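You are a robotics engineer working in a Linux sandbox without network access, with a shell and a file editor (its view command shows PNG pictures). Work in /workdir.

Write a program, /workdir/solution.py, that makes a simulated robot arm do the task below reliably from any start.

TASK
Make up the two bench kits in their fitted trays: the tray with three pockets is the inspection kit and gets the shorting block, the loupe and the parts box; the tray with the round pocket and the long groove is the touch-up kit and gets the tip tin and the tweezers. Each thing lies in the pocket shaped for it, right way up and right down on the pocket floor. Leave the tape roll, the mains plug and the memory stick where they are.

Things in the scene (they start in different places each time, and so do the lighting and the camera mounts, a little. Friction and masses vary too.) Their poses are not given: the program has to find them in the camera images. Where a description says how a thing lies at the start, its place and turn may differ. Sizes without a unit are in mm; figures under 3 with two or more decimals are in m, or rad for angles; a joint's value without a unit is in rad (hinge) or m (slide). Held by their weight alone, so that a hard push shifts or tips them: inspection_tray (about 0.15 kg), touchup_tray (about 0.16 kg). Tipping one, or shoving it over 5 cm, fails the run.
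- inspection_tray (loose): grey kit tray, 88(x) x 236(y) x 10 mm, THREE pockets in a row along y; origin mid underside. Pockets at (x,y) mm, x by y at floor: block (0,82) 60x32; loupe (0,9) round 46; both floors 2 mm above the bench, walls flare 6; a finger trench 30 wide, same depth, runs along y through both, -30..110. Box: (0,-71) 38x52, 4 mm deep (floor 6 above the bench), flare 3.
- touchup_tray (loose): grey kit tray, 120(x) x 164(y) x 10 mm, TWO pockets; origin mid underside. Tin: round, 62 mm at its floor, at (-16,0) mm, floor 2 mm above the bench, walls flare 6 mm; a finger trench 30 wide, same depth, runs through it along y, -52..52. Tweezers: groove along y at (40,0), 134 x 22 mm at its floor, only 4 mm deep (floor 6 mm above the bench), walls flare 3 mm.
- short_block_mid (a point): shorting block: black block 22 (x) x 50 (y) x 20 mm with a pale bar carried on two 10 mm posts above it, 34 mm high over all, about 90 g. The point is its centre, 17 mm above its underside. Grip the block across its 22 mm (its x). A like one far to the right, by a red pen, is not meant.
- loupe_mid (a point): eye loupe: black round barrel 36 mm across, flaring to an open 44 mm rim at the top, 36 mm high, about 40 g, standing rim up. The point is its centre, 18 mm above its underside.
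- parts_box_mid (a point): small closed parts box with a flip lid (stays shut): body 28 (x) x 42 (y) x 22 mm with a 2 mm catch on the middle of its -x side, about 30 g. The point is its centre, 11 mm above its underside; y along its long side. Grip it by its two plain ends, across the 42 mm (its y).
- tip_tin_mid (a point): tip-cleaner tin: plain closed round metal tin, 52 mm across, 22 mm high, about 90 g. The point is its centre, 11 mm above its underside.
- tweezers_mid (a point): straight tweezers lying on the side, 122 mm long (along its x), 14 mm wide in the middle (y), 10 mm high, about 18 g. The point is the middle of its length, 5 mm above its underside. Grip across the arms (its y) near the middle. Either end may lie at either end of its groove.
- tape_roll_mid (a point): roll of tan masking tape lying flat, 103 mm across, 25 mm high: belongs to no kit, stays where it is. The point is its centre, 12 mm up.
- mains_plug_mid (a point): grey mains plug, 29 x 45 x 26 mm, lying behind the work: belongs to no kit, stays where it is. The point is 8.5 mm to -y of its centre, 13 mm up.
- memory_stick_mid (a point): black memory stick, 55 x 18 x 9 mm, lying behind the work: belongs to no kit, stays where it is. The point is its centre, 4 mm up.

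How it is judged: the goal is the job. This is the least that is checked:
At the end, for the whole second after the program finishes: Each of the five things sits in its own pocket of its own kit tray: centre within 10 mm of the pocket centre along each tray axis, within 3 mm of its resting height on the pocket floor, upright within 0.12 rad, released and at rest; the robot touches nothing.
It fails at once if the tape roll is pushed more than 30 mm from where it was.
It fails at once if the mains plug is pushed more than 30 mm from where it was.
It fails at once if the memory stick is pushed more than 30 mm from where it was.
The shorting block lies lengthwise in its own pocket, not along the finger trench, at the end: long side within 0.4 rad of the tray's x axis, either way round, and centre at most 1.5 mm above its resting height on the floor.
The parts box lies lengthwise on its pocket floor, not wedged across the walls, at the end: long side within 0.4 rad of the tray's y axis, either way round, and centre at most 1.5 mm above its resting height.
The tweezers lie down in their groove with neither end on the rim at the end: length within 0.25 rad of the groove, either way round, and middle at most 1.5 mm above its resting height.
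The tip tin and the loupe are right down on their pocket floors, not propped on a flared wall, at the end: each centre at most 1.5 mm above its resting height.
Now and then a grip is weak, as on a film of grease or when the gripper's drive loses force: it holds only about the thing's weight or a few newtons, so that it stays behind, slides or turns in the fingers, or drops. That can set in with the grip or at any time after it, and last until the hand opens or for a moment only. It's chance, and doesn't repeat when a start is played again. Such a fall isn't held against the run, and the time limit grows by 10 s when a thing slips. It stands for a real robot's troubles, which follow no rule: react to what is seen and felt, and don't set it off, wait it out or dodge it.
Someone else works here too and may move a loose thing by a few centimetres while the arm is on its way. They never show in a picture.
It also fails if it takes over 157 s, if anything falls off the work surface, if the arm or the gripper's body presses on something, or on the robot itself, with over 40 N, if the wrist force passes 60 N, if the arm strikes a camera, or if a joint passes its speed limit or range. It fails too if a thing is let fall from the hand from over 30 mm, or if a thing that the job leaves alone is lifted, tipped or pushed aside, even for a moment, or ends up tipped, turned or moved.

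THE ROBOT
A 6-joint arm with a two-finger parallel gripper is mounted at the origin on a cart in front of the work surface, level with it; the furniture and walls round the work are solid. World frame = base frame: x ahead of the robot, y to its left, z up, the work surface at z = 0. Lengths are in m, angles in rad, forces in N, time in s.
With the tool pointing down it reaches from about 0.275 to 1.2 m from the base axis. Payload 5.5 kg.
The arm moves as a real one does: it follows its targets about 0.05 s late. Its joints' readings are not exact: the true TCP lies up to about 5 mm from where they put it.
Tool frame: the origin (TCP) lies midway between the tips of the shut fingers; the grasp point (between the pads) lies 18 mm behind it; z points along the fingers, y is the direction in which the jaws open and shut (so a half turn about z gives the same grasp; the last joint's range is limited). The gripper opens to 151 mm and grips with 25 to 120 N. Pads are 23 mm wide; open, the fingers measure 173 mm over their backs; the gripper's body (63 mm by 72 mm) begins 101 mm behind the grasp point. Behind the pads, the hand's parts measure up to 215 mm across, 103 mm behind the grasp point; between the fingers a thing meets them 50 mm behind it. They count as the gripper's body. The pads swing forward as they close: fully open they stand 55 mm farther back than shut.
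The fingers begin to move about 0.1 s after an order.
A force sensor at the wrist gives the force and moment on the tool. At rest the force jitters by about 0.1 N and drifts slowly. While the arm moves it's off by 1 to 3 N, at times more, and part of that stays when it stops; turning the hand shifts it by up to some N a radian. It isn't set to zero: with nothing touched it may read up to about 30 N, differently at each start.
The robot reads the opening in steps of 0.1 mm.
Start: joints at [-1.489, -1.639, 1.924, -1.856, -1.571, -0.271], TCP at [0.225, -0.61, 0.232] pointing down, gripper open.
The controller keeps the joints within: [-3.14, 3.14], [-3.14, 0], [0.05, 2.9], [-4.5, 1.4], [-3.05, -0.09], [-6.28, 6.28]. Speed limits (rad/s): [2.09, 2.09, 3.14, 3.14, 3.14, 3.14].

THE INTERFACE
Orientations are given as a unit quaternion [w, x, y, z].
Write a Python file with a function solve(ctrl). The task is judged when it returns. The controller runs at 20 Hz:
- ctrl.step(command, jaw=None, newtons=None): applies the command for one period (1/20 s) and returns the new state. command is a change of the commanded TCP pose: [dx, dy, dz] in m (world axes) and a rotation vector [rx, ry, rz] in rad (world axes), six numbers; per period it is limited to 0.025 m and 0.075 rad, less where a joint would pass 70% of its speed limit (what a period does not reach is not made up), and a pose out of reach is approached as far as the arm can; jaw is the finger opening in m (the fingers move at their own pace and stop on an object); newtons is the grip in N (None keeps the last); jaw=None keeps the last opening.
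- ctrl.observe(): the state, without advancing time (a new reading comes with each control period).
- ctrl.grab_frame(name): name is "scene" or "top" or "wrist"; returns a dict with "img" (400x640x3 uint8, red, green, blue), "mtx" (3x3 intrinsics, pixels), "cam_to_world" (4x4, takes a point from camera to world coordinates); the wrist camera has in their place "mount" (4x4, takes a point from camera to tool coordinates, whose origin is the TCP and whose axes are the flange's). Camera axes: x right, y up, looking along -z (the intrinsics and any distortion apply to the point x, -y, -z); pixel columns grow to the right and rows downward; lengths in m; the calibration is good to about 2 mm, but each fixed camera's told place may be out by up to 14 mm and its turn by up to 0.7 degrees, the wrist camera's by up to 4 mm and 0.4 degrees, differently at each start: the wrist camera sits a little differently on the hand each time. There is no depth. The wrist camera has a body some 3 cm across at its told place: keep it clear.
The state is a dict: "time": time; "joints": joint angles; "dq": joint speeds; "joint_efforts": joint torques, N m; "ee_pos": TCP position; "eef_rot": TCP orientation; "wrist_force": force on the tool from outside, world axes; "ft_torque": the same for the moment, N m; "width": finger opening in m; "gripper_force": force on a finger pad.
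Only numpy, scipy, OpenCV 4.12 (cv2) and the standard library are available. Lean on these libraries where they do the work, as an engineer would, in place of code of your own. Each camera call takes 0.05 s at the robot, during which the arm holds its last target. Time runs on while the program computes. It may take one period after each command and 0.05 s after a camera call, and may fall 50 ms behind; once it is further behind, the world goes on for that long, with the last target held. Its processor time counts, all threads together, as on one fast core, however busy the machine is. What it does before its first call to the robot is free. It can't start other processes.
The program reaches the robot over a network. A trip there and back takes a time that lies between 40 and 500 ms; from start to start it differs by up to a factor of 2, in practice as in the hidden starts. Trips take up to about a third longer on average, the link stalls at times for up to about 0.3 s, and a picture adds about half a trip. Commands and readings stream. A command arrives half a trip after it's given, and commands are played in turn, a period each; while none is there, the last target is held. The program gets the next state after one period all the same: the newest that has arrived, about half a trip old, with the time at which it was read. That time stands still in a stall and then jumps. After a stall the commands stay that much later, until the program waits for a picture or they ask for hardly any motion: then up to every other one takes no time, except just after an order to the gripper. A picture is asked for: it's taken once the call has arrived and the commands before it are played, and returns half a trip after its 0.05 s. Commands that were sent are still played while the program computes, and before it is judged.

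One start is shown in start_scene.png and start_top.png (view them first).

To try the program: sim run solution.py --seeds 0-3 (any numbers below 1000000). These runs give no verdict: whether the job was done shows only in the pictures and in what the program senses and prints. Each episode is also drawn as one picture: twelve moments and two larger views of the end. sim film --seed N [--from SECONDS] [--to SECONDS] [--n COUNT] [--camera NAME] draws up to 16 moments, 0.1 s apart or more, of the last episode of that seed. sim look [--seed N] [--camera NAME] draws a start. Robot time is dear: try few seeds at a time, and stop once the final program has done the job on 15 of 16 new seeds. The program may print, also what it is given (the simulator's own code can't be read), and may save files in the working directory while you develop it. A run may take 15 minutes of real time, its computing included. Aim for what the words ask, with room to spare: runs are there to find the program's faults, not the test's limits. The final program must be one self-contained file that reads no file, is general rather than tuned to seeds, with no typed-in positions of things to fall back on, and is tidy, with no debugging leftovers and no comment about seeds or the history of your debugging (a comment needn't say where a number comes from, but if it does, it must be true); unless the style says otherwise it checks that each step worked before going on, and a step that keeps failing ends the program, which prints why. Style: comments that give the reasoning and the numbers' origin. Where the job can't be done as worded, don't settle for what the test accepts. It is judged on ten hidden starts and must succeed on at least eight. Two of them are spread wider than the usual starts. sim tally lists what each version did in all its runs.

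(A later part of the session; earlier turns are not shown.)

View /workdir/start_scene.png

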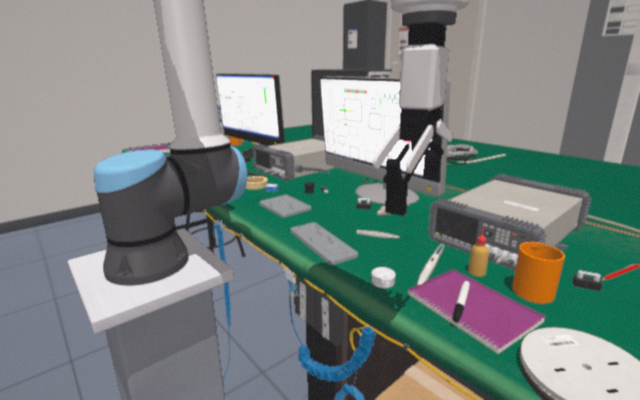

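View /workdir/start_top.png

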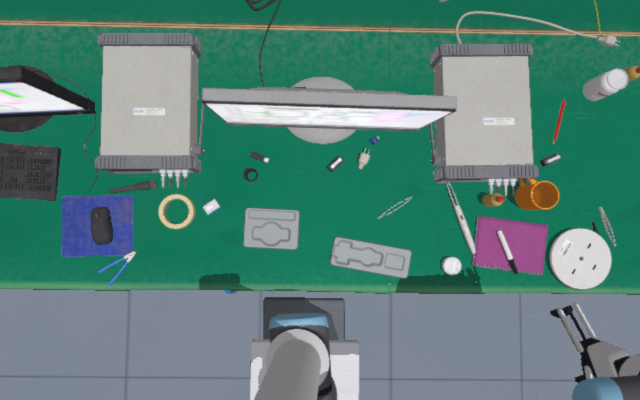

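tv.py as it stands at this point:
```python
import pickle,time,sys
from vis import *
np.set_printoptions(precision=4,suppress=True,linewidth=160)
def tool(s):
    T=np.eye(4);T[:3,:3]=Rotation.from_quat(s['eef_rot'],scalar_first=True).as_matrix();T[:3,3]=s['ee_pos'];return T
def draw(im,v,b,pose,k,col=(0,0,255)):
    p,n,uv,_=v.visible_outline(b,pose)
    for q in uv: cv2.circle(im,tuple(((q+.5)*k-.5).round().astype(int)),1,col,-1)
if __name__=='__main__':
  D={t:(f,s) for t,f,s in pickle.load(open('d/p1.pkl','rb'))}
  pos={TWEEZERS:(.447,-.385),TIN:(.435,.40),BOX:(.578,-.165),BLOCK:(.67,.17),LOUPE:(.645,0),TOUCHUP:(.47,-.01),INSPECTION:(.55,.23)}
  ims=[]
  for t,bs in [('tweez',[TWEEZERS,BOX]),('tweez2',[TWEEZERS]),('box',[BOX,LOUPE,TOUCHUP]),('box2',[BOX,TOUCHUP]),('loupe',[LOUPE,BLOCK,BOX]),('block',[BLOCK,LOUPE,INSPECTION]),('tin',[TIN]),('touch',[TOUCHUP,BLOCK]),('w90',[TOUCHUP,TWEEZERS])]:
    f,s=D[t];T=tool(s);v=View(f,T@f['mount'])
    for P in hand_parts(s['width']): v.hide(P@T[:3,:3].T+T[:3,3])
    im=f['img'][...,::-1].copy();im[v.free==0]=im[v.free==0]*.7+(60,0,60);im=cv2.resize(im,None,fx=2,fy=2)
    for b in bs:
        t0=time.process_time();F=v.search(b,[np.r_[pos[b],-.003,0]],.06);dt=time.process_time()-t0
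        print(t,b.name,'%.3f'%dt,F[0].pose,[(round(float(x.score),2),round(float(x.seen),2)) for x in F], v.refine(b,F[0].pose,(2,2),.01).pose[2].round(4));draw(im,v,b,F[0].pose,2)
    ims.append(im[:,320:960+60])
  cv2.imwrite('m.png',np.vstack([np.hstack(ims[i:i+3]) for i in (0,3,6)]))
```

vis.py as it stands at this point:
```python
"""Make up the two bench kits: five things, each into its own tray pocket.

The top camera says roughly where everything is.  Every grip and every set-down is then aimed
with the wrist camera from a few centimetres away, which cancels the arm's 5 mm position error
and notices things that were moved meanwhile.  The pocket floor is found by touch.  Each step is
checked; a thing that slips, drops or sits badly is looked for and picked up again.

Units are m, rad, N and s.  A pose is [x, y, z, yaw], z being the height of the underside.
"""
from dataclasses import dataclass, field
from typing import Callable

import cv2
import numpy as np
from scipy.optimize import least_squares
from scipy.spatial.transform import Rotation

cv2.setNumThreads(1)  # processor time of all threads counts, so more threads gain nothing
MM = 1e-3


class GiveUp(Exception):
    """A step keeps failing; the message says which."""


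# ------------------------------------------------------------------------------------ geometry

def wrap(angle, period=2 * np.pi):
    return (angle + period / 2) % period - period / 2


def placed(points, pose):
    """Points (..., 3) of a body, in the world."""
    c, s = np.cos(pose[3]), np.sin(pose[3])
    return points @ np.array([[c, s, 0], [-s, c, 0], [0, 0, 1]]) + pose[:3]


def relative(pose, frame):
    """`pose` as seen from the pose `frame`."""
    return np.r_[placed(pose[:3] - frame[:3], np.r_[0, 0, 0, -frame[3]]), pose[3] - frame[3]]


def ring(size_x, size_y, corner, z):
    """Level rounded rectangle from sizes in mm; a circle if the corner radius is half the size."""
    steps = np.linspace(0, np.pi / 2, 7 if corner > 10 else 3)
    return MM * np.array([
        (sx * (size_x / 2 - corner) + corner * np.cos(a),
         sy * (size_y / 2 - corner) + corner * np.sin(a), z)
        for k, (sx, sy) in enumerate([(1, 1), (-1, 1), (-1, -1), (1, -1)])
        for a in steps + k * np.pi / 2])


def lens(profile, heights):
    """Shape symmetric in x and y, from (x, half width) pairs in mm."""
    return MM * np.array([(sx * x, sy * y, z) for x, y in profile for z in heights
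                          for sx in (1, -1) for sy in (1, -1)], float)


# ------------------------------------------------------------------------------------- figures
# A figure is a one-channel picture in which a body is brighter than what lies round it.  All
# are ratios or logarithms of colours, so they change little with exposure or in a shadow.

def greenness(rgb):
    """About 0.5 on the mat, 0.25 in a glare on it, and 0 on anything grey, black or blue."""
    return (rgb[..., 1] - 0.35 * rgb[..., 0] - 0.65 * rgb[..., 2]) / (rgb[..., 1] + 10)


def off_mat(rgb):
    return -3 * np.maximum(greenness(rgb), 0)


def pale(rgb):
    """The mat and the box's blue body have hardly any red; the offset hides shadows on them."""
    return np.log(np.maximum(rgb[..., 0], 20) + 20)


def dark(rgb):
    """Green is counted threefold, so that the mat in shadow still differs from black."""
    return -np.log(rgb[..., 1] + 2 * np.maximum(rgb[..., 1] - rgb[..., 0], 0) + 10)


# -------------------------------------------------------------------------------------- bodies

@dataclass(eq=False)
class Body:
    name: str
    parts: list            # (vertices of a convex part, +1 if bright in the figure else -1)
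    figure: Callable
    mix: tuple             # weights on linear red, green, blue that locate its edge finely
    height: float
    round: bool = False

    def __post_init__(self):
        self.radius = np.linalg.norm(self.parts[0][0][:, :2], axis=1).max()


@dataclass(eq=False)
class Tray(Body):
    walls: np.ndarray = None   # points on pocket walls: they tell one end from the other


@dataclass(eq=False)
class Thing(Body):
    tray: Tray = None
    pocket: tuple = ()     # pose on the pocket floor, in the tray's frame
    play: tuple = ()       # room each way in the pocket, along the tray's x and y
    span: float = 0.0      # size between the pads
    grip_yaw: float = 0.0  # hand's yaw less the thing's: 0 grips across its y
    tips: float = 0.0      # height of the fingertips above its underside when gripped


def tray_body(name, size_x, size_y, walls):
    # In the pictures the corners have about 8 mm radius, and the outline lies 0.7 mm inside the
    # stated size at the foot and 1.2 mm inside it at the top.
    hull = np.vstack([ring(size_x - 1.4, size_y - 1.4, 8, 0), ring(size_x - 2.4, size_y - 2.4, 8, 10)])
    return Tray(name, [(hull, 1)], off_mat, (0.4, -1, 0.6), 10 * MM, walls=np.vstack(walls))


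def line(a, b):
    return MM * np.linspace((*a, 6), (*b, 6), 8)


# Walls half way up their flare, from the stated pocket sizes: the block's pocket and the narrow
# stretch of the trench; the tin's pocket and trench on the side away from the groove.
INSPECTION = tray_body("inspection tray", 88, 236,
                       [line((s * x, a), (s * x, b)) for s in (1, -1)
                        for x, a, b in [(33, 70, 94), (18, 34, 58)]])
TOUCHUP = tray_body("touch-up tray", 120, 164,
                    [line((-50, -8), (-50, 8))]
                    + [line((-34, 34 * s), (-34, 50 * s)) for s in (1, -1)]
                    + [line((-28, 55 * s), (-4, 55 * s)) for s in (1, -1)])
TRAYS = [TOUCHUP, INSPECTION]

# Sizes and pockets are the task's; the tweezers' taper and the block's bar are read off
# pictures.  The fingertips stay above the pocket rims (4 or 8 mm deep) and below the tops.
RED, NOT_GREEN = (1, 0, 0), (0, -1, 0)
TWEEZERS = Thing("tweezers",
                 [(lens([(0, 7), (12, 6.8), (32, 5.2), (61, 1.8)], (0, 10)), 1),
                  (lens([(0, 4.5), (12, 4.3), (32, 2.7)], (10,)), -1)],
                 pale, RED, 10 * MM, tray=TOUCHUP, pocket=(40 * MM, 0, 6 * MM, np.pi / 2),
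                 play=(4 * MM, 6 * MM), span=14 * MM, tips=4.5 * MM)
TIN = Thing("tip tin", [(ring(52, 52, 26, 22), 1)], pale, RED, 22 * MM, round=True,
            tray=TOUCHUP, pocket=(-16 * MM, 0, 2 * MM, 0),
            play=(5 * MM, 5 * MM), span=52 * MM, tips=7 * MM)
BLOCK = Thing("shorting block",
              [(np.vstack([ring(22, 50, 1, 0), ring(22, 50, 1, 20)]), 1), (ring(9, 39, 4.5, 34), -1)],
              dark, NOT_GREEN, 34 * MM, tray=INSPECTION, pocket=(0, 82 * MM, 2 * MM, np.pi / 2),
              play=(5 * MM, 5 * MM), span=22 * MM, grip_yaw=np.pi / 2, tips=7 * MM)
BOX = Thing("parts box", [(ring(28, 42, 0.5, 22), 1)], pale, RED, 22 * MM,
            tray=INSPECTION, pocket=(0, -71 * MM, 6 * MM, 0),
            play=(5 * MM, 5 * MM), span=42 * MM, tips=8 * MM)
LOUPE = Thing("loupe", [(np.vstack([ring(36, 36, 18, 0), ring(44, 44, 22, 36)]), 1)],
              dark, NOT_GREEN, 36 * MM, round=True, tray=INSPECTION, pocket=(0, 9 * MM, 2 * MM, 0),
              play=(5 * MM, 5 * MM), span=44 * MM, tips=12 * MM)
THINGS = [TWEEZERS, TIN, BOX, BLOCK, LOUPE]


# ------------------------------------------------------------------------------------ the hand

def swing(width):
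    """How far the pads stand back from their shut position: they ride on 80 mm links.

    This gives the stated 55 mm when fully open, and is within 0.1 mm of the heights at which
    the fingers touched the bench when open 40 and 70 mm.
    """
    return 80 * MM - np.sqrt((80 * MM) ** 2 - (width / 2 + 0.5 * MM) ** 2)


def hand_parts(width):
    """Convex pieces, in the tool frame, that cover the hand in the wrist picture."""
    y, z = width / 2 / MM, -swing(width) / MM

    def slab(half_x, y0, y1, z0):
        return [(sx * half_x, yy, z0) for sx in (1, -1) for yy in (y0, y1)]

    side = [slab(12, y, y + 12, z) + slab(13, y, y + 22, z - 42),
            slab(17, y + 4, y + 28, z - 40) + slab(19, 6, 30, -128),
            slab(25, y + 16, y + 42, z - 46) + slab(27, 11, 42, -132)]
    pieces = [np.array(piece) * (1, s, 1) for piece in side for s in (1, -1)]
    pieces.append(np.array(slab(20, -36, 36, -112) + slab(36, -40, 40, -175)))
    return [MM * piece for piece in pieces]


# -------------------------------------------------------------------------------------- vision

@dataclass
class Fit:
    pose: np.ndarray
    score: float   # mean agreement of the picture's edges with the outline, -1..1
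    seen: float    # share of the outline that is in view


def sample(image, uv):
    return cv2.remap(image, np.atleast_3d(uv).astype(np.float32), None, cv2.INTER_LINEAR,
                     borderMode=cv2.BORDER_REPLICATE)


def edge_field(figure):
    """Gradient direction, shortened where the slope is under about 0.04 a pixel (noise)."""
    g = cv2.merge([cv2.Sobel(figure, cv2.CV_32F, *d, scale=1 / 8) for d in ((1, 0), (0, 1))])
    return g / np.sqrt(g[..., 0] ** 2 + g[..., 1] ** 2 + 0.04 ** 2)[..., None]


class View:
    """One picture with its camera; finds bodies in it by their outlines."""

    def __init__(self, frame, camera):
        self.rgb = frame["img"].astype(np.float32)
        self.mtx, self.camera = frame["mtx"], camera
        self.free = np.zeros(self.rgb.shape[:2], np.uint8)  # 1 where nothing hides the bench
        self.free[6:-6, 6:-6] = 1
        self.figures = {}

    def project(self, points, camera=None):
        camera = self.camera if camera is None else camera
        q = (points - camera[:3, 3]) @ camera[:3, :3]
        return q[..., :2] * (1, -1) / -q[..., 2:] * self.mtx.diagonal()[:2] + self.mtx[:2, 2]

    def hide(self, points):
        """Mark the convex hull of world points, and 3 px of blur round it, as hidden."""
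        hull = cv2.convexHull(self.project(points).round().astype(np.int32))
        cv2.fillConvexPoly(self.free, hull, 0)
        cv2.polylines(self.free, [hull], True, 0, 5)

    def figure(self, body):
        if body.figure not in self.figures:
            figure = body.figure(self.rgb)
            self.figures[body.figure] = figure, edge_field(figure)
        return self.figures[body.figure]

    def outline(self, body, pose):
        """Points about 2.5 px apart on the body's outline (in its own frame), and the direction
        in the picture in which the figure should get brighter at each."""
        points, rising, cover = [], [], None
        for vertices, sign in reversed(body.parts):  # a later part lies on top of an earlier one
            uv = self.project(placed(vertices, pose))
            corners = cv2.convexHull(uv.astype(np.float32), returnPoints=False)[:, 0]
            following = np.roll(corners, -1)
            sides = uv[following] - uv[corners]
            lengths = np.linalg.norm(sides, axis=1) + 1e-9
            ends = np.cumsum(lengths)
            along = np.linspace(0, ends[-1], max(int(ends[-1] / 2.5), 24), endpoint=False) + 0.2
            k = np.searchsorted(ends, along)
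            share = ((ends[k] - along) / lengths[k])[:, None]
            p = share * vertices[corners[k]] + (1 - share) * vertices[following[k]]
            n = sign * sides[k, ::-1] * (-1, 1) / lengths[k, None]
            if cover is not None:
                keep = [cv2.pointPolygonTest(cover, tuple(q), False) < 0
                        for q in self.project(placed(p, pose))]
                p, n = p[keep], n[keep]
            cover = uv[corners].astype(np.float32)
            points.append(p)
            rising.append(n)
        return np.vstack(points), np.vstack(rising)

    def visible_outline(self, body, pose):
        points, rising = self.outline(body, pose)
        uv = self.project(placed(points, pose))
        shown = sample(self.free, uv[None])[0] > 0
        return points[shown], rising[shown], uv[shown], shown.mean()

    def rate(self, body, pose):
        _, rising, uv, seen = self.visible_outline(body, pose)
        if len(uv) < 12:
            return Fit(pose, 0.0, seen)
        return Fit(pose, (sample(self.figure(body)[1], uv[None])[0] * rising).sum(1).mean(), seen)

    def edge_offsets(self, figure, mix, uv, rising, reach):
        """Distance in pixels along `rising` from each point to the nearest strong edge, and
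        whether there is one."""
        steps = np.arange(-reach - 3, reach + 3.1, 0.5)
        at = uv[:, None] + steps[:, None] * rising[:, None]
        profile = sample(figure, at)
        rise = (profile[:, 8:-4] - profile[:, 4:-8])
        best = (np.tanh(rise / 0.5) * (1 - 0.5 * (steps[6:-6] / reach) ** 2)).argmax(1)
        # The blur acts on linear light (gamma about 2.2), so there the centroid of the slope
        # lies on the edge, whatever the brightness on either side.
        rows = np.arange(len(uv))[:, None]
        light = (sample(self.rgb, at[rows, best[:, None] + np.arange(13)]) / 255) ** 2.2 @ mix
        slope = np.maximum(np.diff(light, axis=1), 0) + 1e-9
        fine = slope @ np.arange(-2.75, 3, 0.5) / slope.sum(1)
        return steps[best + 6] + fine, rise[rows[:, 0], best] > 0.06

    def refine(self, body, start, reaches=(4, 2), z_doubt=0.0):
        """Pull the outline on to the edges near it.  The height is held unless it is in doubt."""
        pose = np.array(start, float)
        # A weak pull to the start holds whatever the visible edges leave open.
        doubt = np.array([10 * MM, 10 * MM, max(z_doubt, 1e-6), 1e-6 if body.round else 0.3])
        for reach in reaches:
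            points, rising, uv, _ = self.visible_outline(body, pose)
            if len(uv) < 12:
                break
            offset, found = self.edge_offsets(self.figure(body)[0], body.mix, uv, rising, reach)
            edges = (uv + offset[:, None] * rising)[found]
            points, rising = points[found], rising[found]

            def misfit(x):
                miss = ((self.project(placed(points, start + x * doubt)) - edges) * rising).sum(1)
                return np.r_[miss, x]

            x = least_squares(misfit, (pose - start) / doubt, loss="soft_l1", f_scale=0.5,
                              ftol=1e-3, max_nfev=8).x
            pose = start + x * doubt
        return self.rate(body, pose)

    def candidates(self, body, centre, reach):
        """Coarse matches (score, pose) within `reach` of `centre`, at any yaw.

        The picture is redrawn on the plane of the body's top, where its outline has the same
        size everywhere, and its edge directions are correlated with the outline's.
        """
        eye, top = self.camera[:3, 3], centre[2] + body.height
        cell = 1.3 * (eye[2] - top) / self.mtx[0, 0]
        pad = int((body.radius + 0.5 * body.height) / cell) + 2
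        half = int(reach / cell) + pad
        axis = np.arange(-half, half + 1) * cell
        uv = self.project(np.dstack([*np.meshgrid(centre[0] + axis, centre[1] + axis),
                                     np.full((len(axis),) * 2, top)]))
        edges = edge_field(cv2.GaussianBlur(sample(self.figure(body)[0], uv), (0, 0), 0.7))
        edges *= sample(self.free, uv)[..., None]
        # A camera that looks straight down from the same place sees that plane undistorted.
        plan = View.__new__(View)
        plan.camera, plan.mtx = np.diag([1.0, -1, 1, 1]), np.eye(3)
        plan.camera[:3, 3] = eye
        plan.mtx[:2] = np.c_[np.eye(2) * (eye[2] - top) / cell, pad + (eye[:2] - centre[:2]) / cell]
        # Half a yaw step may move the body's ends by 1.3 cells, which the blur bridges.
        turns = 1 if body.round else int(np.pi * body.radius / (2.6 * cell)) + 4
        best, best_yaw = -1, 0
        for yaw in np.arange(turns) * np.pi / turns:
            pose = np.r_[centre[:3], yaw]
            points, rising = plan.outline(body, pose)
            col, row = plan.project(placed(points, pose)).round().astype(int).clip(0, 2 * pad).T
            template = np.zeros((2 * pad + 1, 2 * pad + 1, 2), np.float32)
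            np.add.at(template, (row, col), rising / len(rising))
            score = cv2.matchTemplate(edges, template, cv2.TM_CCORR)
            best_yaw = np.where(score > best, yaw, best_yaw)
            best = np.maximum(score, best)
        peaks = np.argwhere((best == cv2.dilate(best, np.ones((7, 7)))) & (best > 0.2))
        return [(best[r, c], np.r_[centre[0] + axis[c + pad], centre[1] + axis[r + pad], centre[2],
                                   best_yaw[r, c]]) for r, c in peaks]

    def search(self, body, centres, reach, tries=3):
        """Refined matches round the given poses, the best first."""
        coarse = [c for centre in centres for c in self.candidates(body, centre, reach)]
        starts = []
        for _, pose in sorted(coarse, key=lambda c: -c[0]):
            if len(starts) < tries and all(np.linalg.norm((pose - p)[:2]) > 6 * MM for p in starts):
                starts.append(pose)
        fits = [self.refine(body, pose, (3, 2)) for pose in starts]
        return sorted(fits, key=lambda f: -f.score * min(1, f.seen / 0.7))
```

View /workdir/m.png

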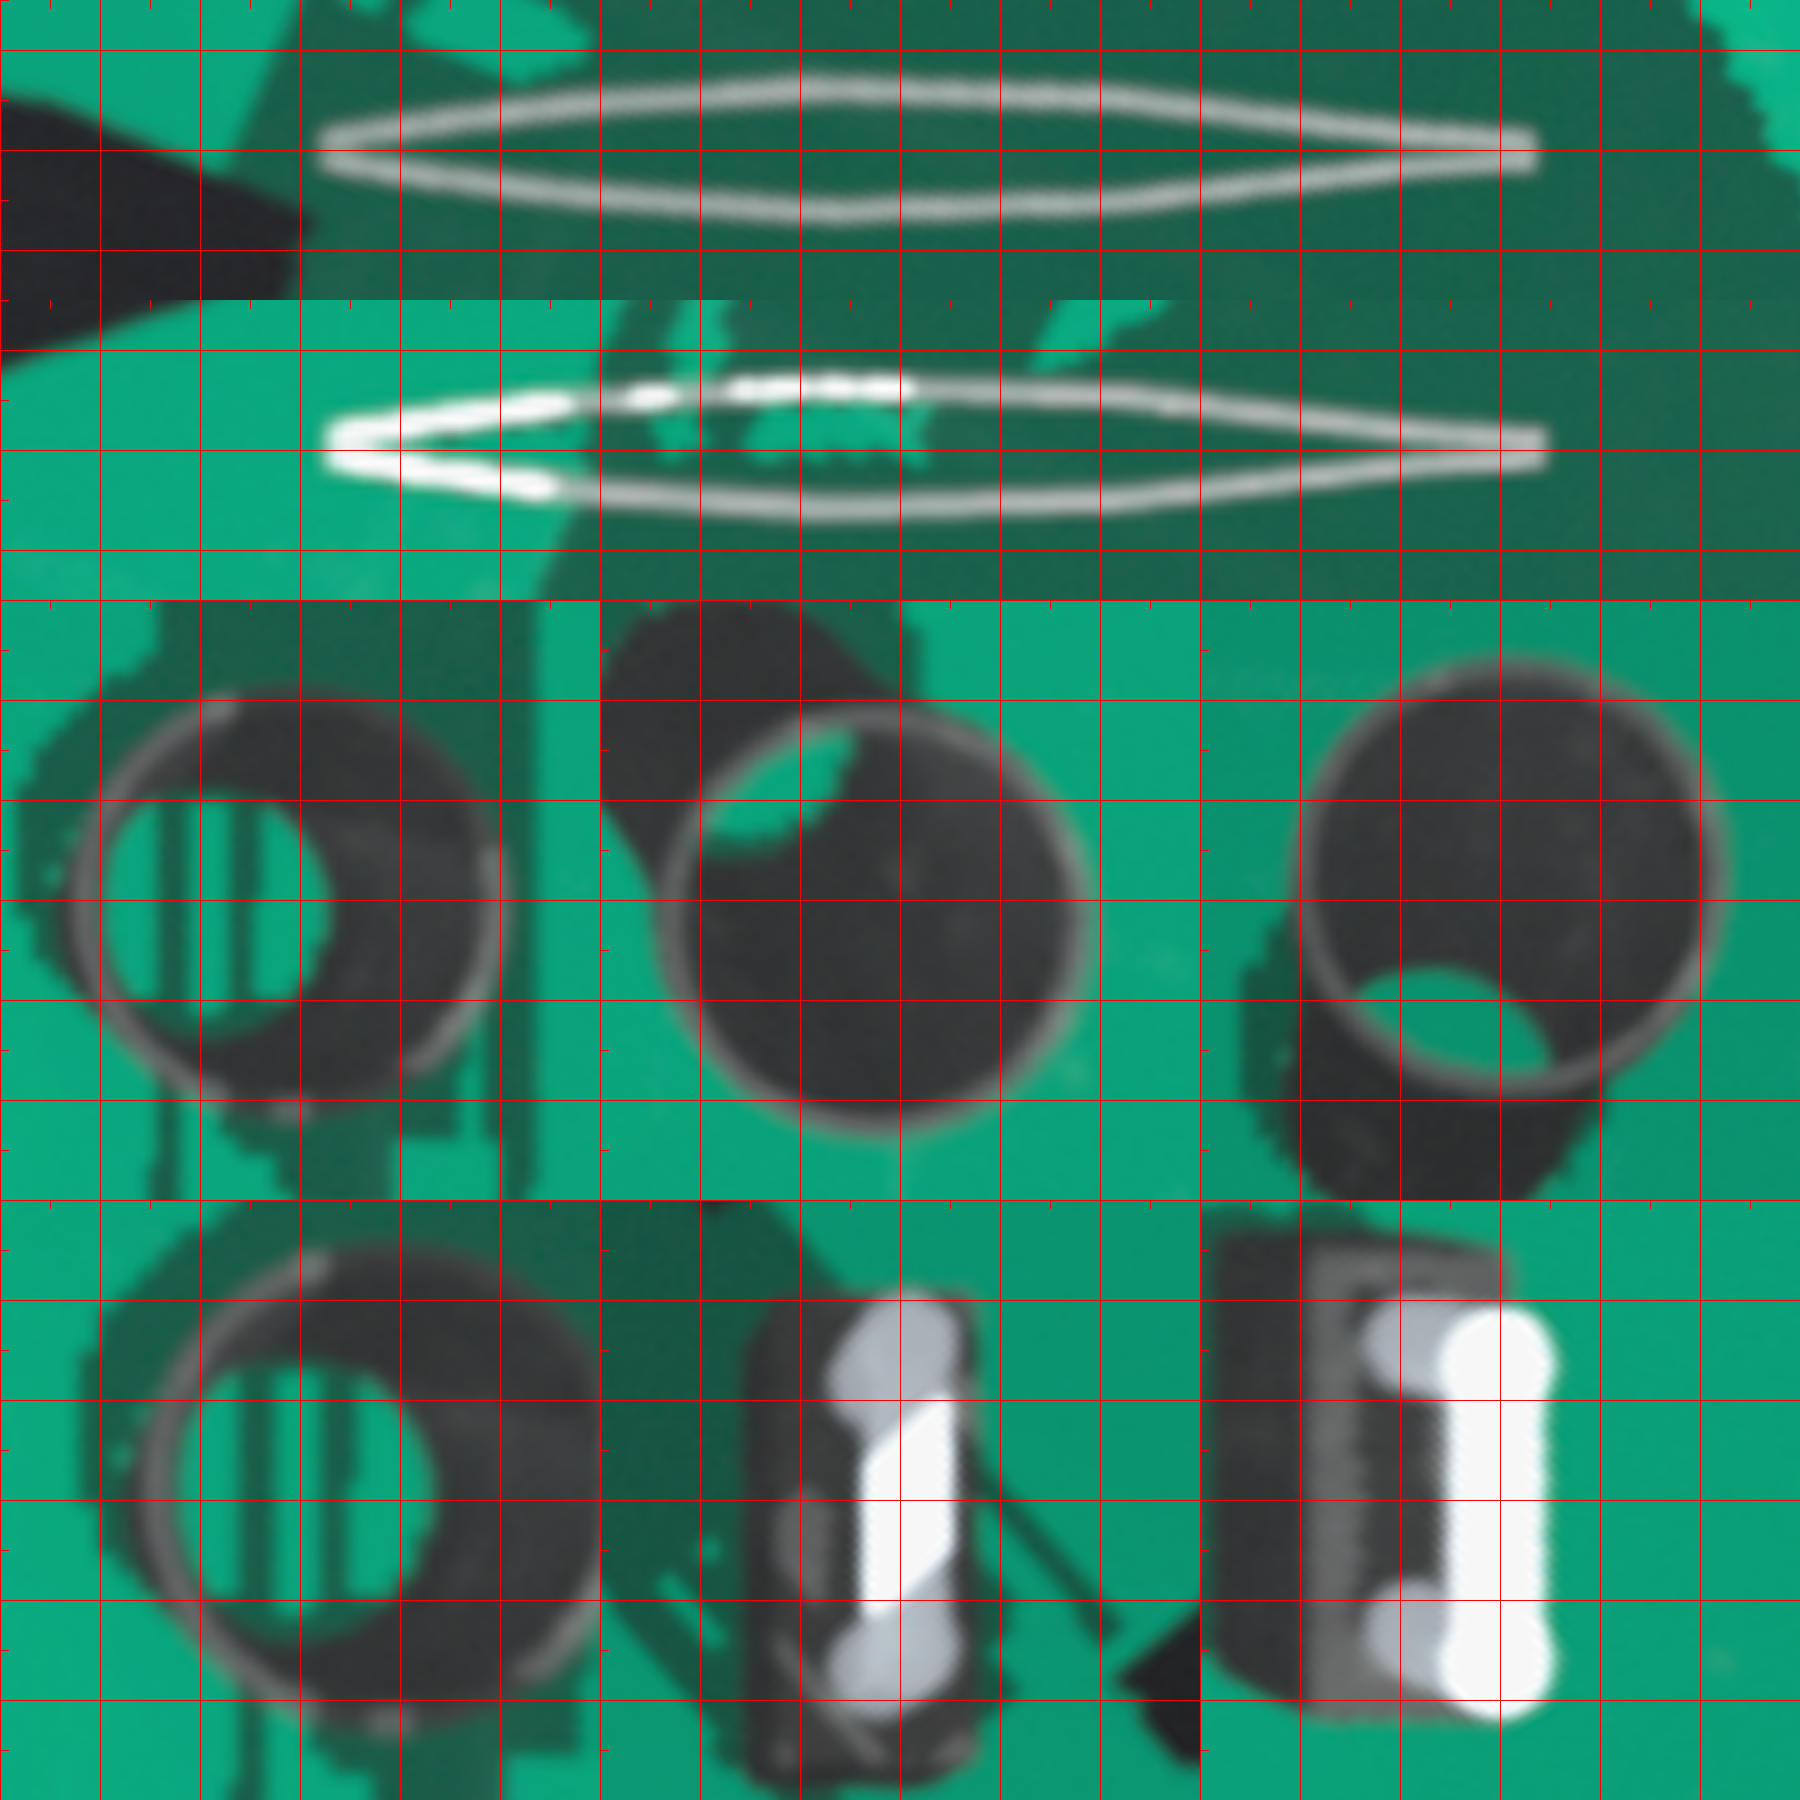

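```bash
cd /workdir; python3 - <<'E'
s=open('vis.py').read()
def rep(a,b):
    global s
    assert a in s,a
    s=s.replace(a,b)
rep("    round: bool = False\n","    round: bool = False\n    pointed: bool = False  # so slim that only its two ends fix it lengthwise\n")
rep("RED, NOT_GREEN = (1, 0, 0), (0, -1, 0)","PALE_MIX, DARK_MIX = (1, 0, 0), (3, -4, 0)")
s=s.replace("pale, RED","pale, PALE_MIX").replace("dark, NOT_GREEN","dark, DARK_MIX")
rep("lens([(0, 7), (12, 6.8), (32, 5.2), (61, 1.8)], (0, 10))","lens([(10, 6.8), (32, 5.3), (61, 1.8)], (0, 10))")
rep("lens([(0, 4.5), (12, 4.3), (32, 2.7)], (10,))","lens([(10, 4.6), (32, 3.1), (52, 0.3)], (10,))")
rep("PALE_MIX, 10 * MM, tray=TOUCHUP,","PALE_MIX, 10 * MM, pointed=True,\n                 tray=TOUCHUP,")
rep("ring(22, 50, 1, 0), ring(22, 50, 1, 20)]), 1), (ring(9, 39, 4.5, 34), -1)","ring(22, 50, 2, 0), ring(22, 50, 2, 20)]), 1), (ring(9, 40, 4.5, 34), -1)")
rep("""        return np.vstack(points), np.vstack(rising)
""","""        if body.pointed:
            for side in (1, -1):  # each end counts ten times; foot or top, whichever sticks out
                end = np.array([(side * body.radius, 0, 0), (side * body.radius, 0, body.height),
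                                (0, 0, body.height)])
                uv = self.project(placed(end, pose))
                inward = (uv[2] - uv[1]) / np.linalg.norm(uv[2] - uv[1])
                points.append(np.tile(end[(uv @ inward).argmin()], (10, 1)))
                rising.append(np.tile(inward, (10, 1)))
        return np.vstack(points), np.vstack(rising)
""")
rep("""    side = [slab(12, y, y + 12, z) + slab(13, y, y + 22, z - 42),
            slab(17, y + 4, y + 28, z - 40) + slab(19, 6, 30, -128),
            slab(25, y + 16, y + 42, z - 46) + slab(27, 11, 42, -132)]""","""    side = [slab(11.5, y, y + 11, z) + slab(11.5, y, y + 20, z - 42),
            slab(13, y + 6, y + 26, z - 40) + slab(15, 7, 28, -120),
            slab(20, y + 15, y + 38, z - 46) + slab(22, 11, 38, -128)]""")
rep("slab(20, -36, 36, -112) + slab(36, -40, 40, -175)","slab(16, -34, 34, -135) + slab(32, -36, 36, -175)")
a=s.index("    def candidates");b=s.index("    def search")
s=s[:a]+'''    def candidates(self, body, centre, reach, turn):
        """Coarse matches (score, pose) within `reach` and +-`turn` of the pose `centre`.

        The picture is redrawn on the plane of the body's top, where its outline has the same
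        size everywhere, and its edge directions are correlated with the outline's.
        """
        eye, top = self.camera[:3, 3], centre[2] + body.height
        pixel = (eye[2] - top) / self.mtx[0, 0]
        cell = body.radius / 25 if isinstance(body, Tray) else min(1.5 * pixel, 2.2 * MM)
        pad = int((body.radius + body.height) / cell)
        half = int(reach / cell)
        axis = np.arange(-half - pad, half + pad + 1) * cell
        uv = self.project(np.dstack([*np.meshgrid(centre[0] + axis, centre[1] + axis),
                                     np.full((len(axis),) * 2, top)]))
        edges = edge_field(cv2.GaussianBlur(sample(self.figure(body)[0], uv), (0, 0), 0.7))
        edges *= sample(self.free, uv)[..., None]
        shifted = sliding_window_view(edges.transpose(2, 0, 1).copy(), (2 * half + 1,) * 2, (1, 2))
        # A camera that looks straight down from the same place sees that plane undistorted.
        plan = Camera(np.eye(3), np.diag([1.0, -1, 1, 1]))
        plan.pose[:3, 3] = eye
        plan.mtx[:2] = np.c_[np.eye(2) * (eye[2] - top) / cell, pad + (eye[:2] - centre[:2]) / cell]
        # Half a yaw step moves the body's ends by 1.3 cells, which the blur bridges.
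        steps = 0 if body.round else int(np.ceil(turn * body.radius / (2.6 * cell)))
        best, best_yaw = -1, 0
        for yaw in centre[3] + np.arange(-steps, steps + 1) * turn / max(steps, 1):
            pose = np.r_[centre[:3], yaw]
            points, rising = plan.outline(body, pose)
            some = np.linspace(0, len(points) - 1, min(len(points), 48)).astype(int)
            col, row = plan.project(placed(points[some], pose)).round().astype(int).clip(0, 2 * pad).T
            score = np.tensordot(rising[some].T.astype(np.float32), shifted[:, row, col]) / len(some)
            best_yaw = np.where(score > best, yaw, best_yaw)
            best = np.maximum(score, best)
        peaks = np.argwhere((best == cv2.dilate(best, np.ones((7, 7)))) & (best > 0.15))
        return [(best[r, c], np.r_[centre[:2] + (np.array([c, r]) - half) * cell, centre[2],
                                   best_yaw[r, c]]) for r, c in peaks]

'''+s[b:]
rep("def search(self, body, centres, reach, tries=3):","def search(self, body, centres, reach, turn=np.pi / 2, tries=3):")
rep("self.candidates(body, centre, reach)]","self.candidates(body, centre, reach, turn)]")
rep("self.refine(body, pose, (3, 2))","self.refine(body, pose)")
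rep("import numpy as np\n","import numpy as np\nfrom numpy.lib.stride_tricks import sliding_window_view\n")
# split Camera from View
a=s.index("class View:");b=s.index("    def visible_outline")
body=s[a:b]
outline=body[body.index("    def outline"):]
hide=body[body.index("    def hide"):body.index("    def outline")]
s=s[:a]+'''class Camera:
    def __init__(self, mtx, pose):
        self.mtx, self.pose = mtx, pose

    def project(self, points):
        q = (points - self.pose[:3, 3]) @ self.pose[:3, :3]
        return q[..., :2] * (1, -1) / -q[..., 2:] * self.mtx.diagonal()[:2] + self.mtx[:2, 2]

'''+outline+'''
class View(Camera):
    """One picture with its camera; finds bodies in it by their outlines."""

    def __init__(self, frame, pose):
        super().__init__(frame["mtx"], pose)
        self.rgb = frame["img"].astype(np.float32)
        self.free = np.zeros(self.rgb.shape[:2], np.uint8)  # 1 where nothing hides the bench
        self.free[6:-6, 6:-6] = 1
        self.figures = {}

'''+hide+s[b:]
s=s.replace("self.camera[","self.pose[")
open('vis.py','w').write(s)
E
python3 tv.py
cat > tt.py <<'E'
from tv import *
f0=pickle.load(open('d/p0.pkl','rb'))[1]['top']
ims=[]
for i in range(42):
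    f=dict(f0,img=cv2.imread(f'tops/s{i}.png')[...,::-1].copy());v=View(f,f['cam_to_world'])
    im=cv2.resize(f['img'][...,::-1],None,fx=1.25,fy=1.25);t0=time.process_time();o=''
    for b in TRAYS+THINGS:
        F=v.search(b,[np.r_[.53,y,0,0] for y in(-.25,.25)],.25,tries=4)
        o+=' | %s '%b.name[:7]+' '.join('%.2f'%x.score for x in F[:2]);draw(im,v,b,F[0].pose,1.25,{BOX:(255,0,0),BLOCK:(0,255,255),LOUPE:(255,0,255)}.get(b,(0,0,255)))
    print(i,'%.2f'%(time.process_time()-t0),o);ims.append(im[130:380,160:650])
cv2.imwrite('m2.png',np.vstack([np.hstack(ims[i:i+4]) for i in range(0,40,4)]))
E
OMP_NUM_THREADS=1 python3 tt.py
```

```text
tweez tweezers 1.646 [ 0.4482 -0.3829 -0.003  -0.412 ] [(0.96, 1.0), (0.36, 0.89), (0.35, 1.0)] -0.0062
tweez parts box 0.587 [ 0.5718 -0.1607 -0.003   0.7564] [(0.98, 1.0), (0.58, 1.0), (0.5, 1.0)] -0.0013
tweez2 tweezers 1.931 [ 0.4482 -0.3825 -0.003  -0.4095] [(0.92, 1.0), (0.34, 1.0), (0.29, 1.0)] -0.0082
box parts box 0.290 [ 0.5744 -0.1607 -0.003   0.7533] [(0.97, 1.0), (0.27, 1.0), (0.2, 1.0)] -0.0022
box loupe 0.207 [ 0.6352  0.0004 -0.003  -0.    ] [(0.76, 1.0), (0.26, 0.96), (0.18, 1.0)] -0.0158
box touch-up tray 0.257 [ 0.4692 -0.0142 -0.003   0.1043] [(0.99, 0.56), (0.7, 0.49), (0.67, 0.47)] -0.0058
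box2 parts box 0.891 [ 0.5741 -0.1595 -0.003   0.7624] [(0.98, 1.0), (0.4, 1.0), (0.29, 0.94)] -0.0039
box2 touch-up tray 0.257 [ 0.4692 -0.0127 -0.003   0.1053] [(0.98, 0.92), (0.5, 0.79), (0.39, 0.92)] -0.006
loupe loupe 0.159 [ 0.6378  0.0006 -0.003   0.    ] [(0.94, 1.0), (0.3, 1.0), (0.22, 1.0)] -0.0097
loupe shorting block 0.446 [ 0.6603  0.169  -0.003   0.7118] [(0.57, 1.0), (0.33, 1.0), (0.22, 1.0)] -0.0013
loupe parts box 0.334 [ 0.5765 -0.162  -0.003   0.7496] [(0.98, 1.0), (0.22, 1.0), (0.18, 1.0)] -0.0021
block shorting block 0.597 [ 0.6626  0.1713 -0.003   0.7127] [(0.9, 1.0), (0.35, 1.0), (0.32, 0.94)] -0.0048
block loupe 0.162 [ 0.6391 -0.0005 -0.003  -0.    ] [(0.9, 1.0), (0.27, 0.89), (0.19, 1.0)] -0.0115
block inspection tray 0.268 [ 0.5505  0.226  -0.003  -0.1825] [(0.96, 0.79), (0.53, 0.88), (0.47, 0.92)] -0.0058
tin tip tin 0.161 [ 0.4246  0.3973 -0.003  -0.    ] [(0.96, 1.0), (0.17, 1.0), (0.17, 0.91)] 0.0003
touch touch-up tray 0.214 [ 0.4709 -0.0124 -0.003   0.104 ] [(0.99, 1.0), (0.52, 0.84), (0.33, 1.0)] -0.0052
touch shorting block 0.590 [ 0.6599  0.1709 -0.003   0.723 ] [(0.54, 1.0), (0.31, 1.0), (0.28, 1.0)] -0.0032
w90 touch-up tray 0.160 [ 0.468  -0.0133 -0.003   0.1045] [(0.97, 0.86), (0.51, 0.81)] -0.0057
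w90 tweezers 0.892 [ 0.4505 -0.3826 -0.003  -0.396 ] [(0.87, 1.0), (0.34, 1.0), (0.28, 1.0)] -0.0119
0 2.48  | touch-u 0.99 0.99 | inspect 0.99 0.59 | tweezer 0.68 0.43 | tip tin 0.99 0.84 | parts b 0.97 0.79 | shortin 0.91 0.55 | loupe 0.98 0.63
1 2.14  | touch-u 0.99 0.45 | inspect 0.99 0.51 | tweezer 0.59 0.47 | tip tin 0.99 0.87 | parts b 0.96 0.77 | shortin 0.93 0.61 | loupe 0.98 0.62
2 2.16  | touch-u 0.99 0.47 | inspect 0.99 0.57 | tweezer 0.62 0.45 | tip tin 0.99 0.87 | parts b 0.95 0.84 | shortin 0.85 0.41 | loupe 0.98 0.75
3 2.43  | touch-u 0.99 0.46 | inspect 0.99 0.62 | tweezer 0.65 0.38 | tip tin 0.99 0.84 | parts b 0.97 0.80 | shortin 0.77 0.48 | loupe 0.99 0.65
4 2.21  | touch-u 0.99 0.47 | inspect 0.99 0.59 | tweezer 0.70 0.70 | tip tin 0.99 0.92 | parts b 0.95 0.78 | shortin 0.75 0.58 | loupe 0.98 0.73
5 2.04  | touch-u 0.99 0.49 | inspect 0.99 0.53 | tweezer 0.66 0.30 | tip tin 0.99 0.85 | parts b 0.96 0.76 | shortin 0.83 0.55 | loupe 0.98 0.72
6 2.10  | touch-u 0.99 0.58 | inspect 0.99 0.39 | tweezer 0.60 0.39 | tip tin 0.99 0.81 | parts b 0.96 0.78 | shortin 0.93 0.56 | loupe 0.98 0.65
7 2.11  | touch-u 0.99 0.45 | inspect 0.99 0.41 | tweezer 0.68 0.67 | tip tin 0.99 0.63 | parts b 0.96 0.78 | shortin 0.95 0.59 | loupe 0.98 0.75
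8 2.20  | touch-u 0.99 0.62 | inspect 0.99 0.51 | tweezer 0.67 0.41 | tip tin 0.99 0.86 | parts b 0.96 0.77 | shortin 0.95 0.56 | loupe 0.97 0.70
9 2.14  | touch-u 0.99 0.46 | inspect 0.99 0.72 | tweezer 0.63 0.45 | tip tin 0.99 0.88 | parts b 0.96 0.76 | shortin 0.94 0.54 | loupe 0.98 0.69
10 2.25  | touch-u 0.99 0.45 | inspect 0.99 0.47 | tweezer 0.70 0.47 | tip tin 0.99 0.73 | parts b 0.96 0.77 | shortin 0.89 0.45 | loupe 0.91 0.73
11 2.31  | touch-u 0.98 0.45 | inspect 0.99 0.39 | tweezer 0.67 0.49 | tip tin 0.99 0.86 | parts b 0.96 0.76 | shortin 0.94 0.48 | loupe 0.98 0.73
12 2.25  | touch-u 0.99 0.46 | inspect 0.99 0.57 | tweezer 0.64 0.46 | tip tin 0.99 0.83 | parts b 0.96 0.78 | shortin 0.91 0.54 | loupe 0.98 0.57
13 2.19  | touch-u 0.99 0.46 | inspect 0.99 0.63 | tweezer 0.57 0.39 | tip tin 0.99 0.78 | parts b 0.96 0.78 | shortin 0.96 0.49 | loupe 0.99 0.62
14 2.18  | touch-u 0.99 0.46 | inspect 0.99 0.62 | tweezer 0.67 0.41 | tip tin 0.98 0.87 | parts b 0.96 0.77 | shortin 0.94 0.58 | loupe 0.97 0.69
15 2.27  | touch-u 0.99 0.47 | inspect 0.99 0.52 | tweezer 0.67 0.66 | tip tin 0.99 0.84 | parts b 0.97 0.77 | shortin 0.89 0.51 | loupe 0.98 0.78
16 2.01  | touch-u 0.99 0.46 | inspect 0.99 0.40 | tweezer 0.67 0.67 | tip tin 0.99 0.89 | parts b 0.96 0.79 | shortin 0.92 0.52 | loupe 0.97 0.72
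17 2.08  | touch-u 0.99 0.47 | inspect 0.99 0.42 | tweezer 0.63 0.37 | tip tin 0.99 0.79 | parts b 0.97 0.80 | shortin 0.94 0.38 | loupe 0.98 0.60
18 2.13  | touch-u 0.99 0.47 | inspect 0.99 0.59 | tweezer 0.60 0.39 | tip tin 0.99 0.83 | parts b 0.96 0.74 | shortin 0.96 0.46 | loupe 0.98 0.57
19 2.15  | touch-u 0.99 0.46 | inspect 0.99 0.64 | tweezer 0.57 0.43 | tip tin 0.99 0.73 | parts b 0.96 0.81 | shortin 0.92 0.52 | loupe 0.99 0.79
20 2.28  | touch-u 0.99 0.48 | inspect 0.98 0.68 | tweezer 0.61 0.60 | tip tin 0.98 0.87 | parts b 0.96 0.79 | shortin 0.94 0.55 | loupe 0.98 0.69
21 2.21  | touch-u 0.99 0.48 | inspect 0.99 0.54 | tweezer 0.57 0.56 | tip tin 0.99 0.67 | parts b 0.96 0.76 | shortin 0.88 0.57 | loupe 0.96 0.76
22 2.24  | touch-u 0.99 0.48 | inspect 0.99 0.69 | tweezer 0.66 0.38 | tip tin 0.99 0.87 | parts b 0.96 0.78 | shortin 0.90 0.55 | loupe 0.98 0.74
23 2.05  | touch-u 0.99 0.48 | inspect 0.99 0.52 | tweezer 0.66 0.46 | tip tin 0.98 0.81 | parts b 0.96 0.79 | shortin 0.94 0.59 | loupe 0.98 0.60
24 2.11  | touch-u 0.99 0.57 | inspect 0.99 0.70 | tweezer 0.62 0.62 | tip tin 0.99 0.80 | parts b 0.97 0.74 | shortin 0.94 0.59 | loupe 0.98 0.72
25 2.10  | touch-u 0.99 0.48 | inspect 0.99 0.38 | tweezer 0.67 0.66 | tip tin 0.98 0.80 | parts b 0.96 0.76 | shortin 0.92 0.53 | loupe 0.98 0.61
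26 2.15  | touch-u 0.99 0.49 | inspect 0.99 0.53 | tweezer 0.58 0.41 | tip tin 0.99 0.88 | parts b 0.96 0.79 | shortin 0.94 0.49 | loupe 0.97 0.63
27 2.05  | touch-u 0.99 0.47 | inspect 0.99 0.55 | tweezer 0.66 0.47 | tip tin 0.99 0.80 | parts b 0.96 0.75 | shortin 0.95 0.49 | loupe 0.97 0.79
28 2.15  | touch-u 0.99 0.46 | inspect 0.99 0.46 | tweezer 0.64 0.43 | tip tin 0.99 0.87 | parts b 0.96 0.77 | shortin 0.94 0.54 | loupe 0.98 0.61
29 2.03  | touch-u 0.99 0.61 | inspect 0.99 0.39 | tweezer 0.61 0.34 | tip tin 0.99 0.99 | parts b 0.97 0.82 | shortin 0.88 0.52 | loupe 0.98 0.71
30 2.09  | touch-u 0.99 0.44 | inspect 0.99 0.57 | tweezer 0.60 0.39 | tip tin 0.99 0.67 | parts b 0.95 0.77 | shortin 0.89 0.58 | loupe 0.98 0.78
31 2.05  | touch-u 0.99 0.46 | inspect 0.99 0.40 | tweezer 0.70 0.41 | tip tin 0.99 0.86 | parts b 0.96 0.81 | shortin 0.81 0.54 | loupe 0.97 0.71
32 2.22  | touch-u 0.99 0.48 | inspect 0.99 0.99 | tweezer 0.71 0.42 | tip tin 0.99 0.84 | parts b 0.97 0.74 | shortin 0.88 0.45 | loupe 0.98 0.70
33 2.02  | touch-u 0.99 0.46 | inspect 0.99 0.40 | tweezer 0.61 0.52 | tip tin 0.99 0.66 | parts b 0.96 0.77 | shortin 0.93 0.57 | loupe 0.97 0.81
34 2.20  | touch-u 0.99 0.48 | inspect 0.99 0.50 | tweezer 0.67 0.66 | tip tin 0.99 0.77 | parts b 0.96 0.77 | shortin 0.95 0.51 | loupe 0.97 0.73
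35 2.18  | touch-u 0.99 0.46 | inspect 0.99 0.40 | tweezer 0.63 0.42 | tip tin 0.99 0.79 | parts b 0.96 0.76 | shortin 0.96 0.54 | loupe 0.98 0.71
36 2.02  | touch-u 0.99 0.46 | inspect 0.99 0.39 | tweezer 0.71 0.33 | tip tin 0.99 0.79 | parts b 0.96 0.80 | shortin 0.95 0.56 | loupe 0.98 0.63
37 2.00  | touch-u 0.99 0.46 | inspect 0.99 0.57 | tweezer 0.68 0.35 | tip tin 0.99 0.85 | parts b 0.96 0.78 | shortin 0.91 0.58 | loupe 0.96 0.69
38 2.02  | touch-u 0.99 0.99 | inspect 0.99 0.60 | tweezer 0.61 0.61 | tip tin 0.99 0.84 | parts b 0.96 0.77 | shortin 0.86 0.54 | loupe 0.98 0.72
39 2.01  | touch-u 0.99 0.45 | inspect 0.99 0.56 | tweezer 0.68 0.47 | tip tin 0.99 0.90 | parts b 0.96 0.78 | shortin 0.95 0.55 | loupe 0.98 0.62
40 2.64  | touch-u 0.99 0.47 | inspect 0.99 0.58 | tweezer 0.60 0.60 | tip tin 0.99 0.75 | parts b 0.96 0.77 | shortin 0.83 0.58 | loupe 0.98 0.64
41 2.05  | touch-u 0.99 0.54 | inspect 0.99 0.39 | tweezer 0.56 0.37 | tip tin 0.99 0.85 | parts b 0.96 0.96 | shortin 0.83 0.52 | loupe 0.97 0.65
```

View /workdir/m2.png

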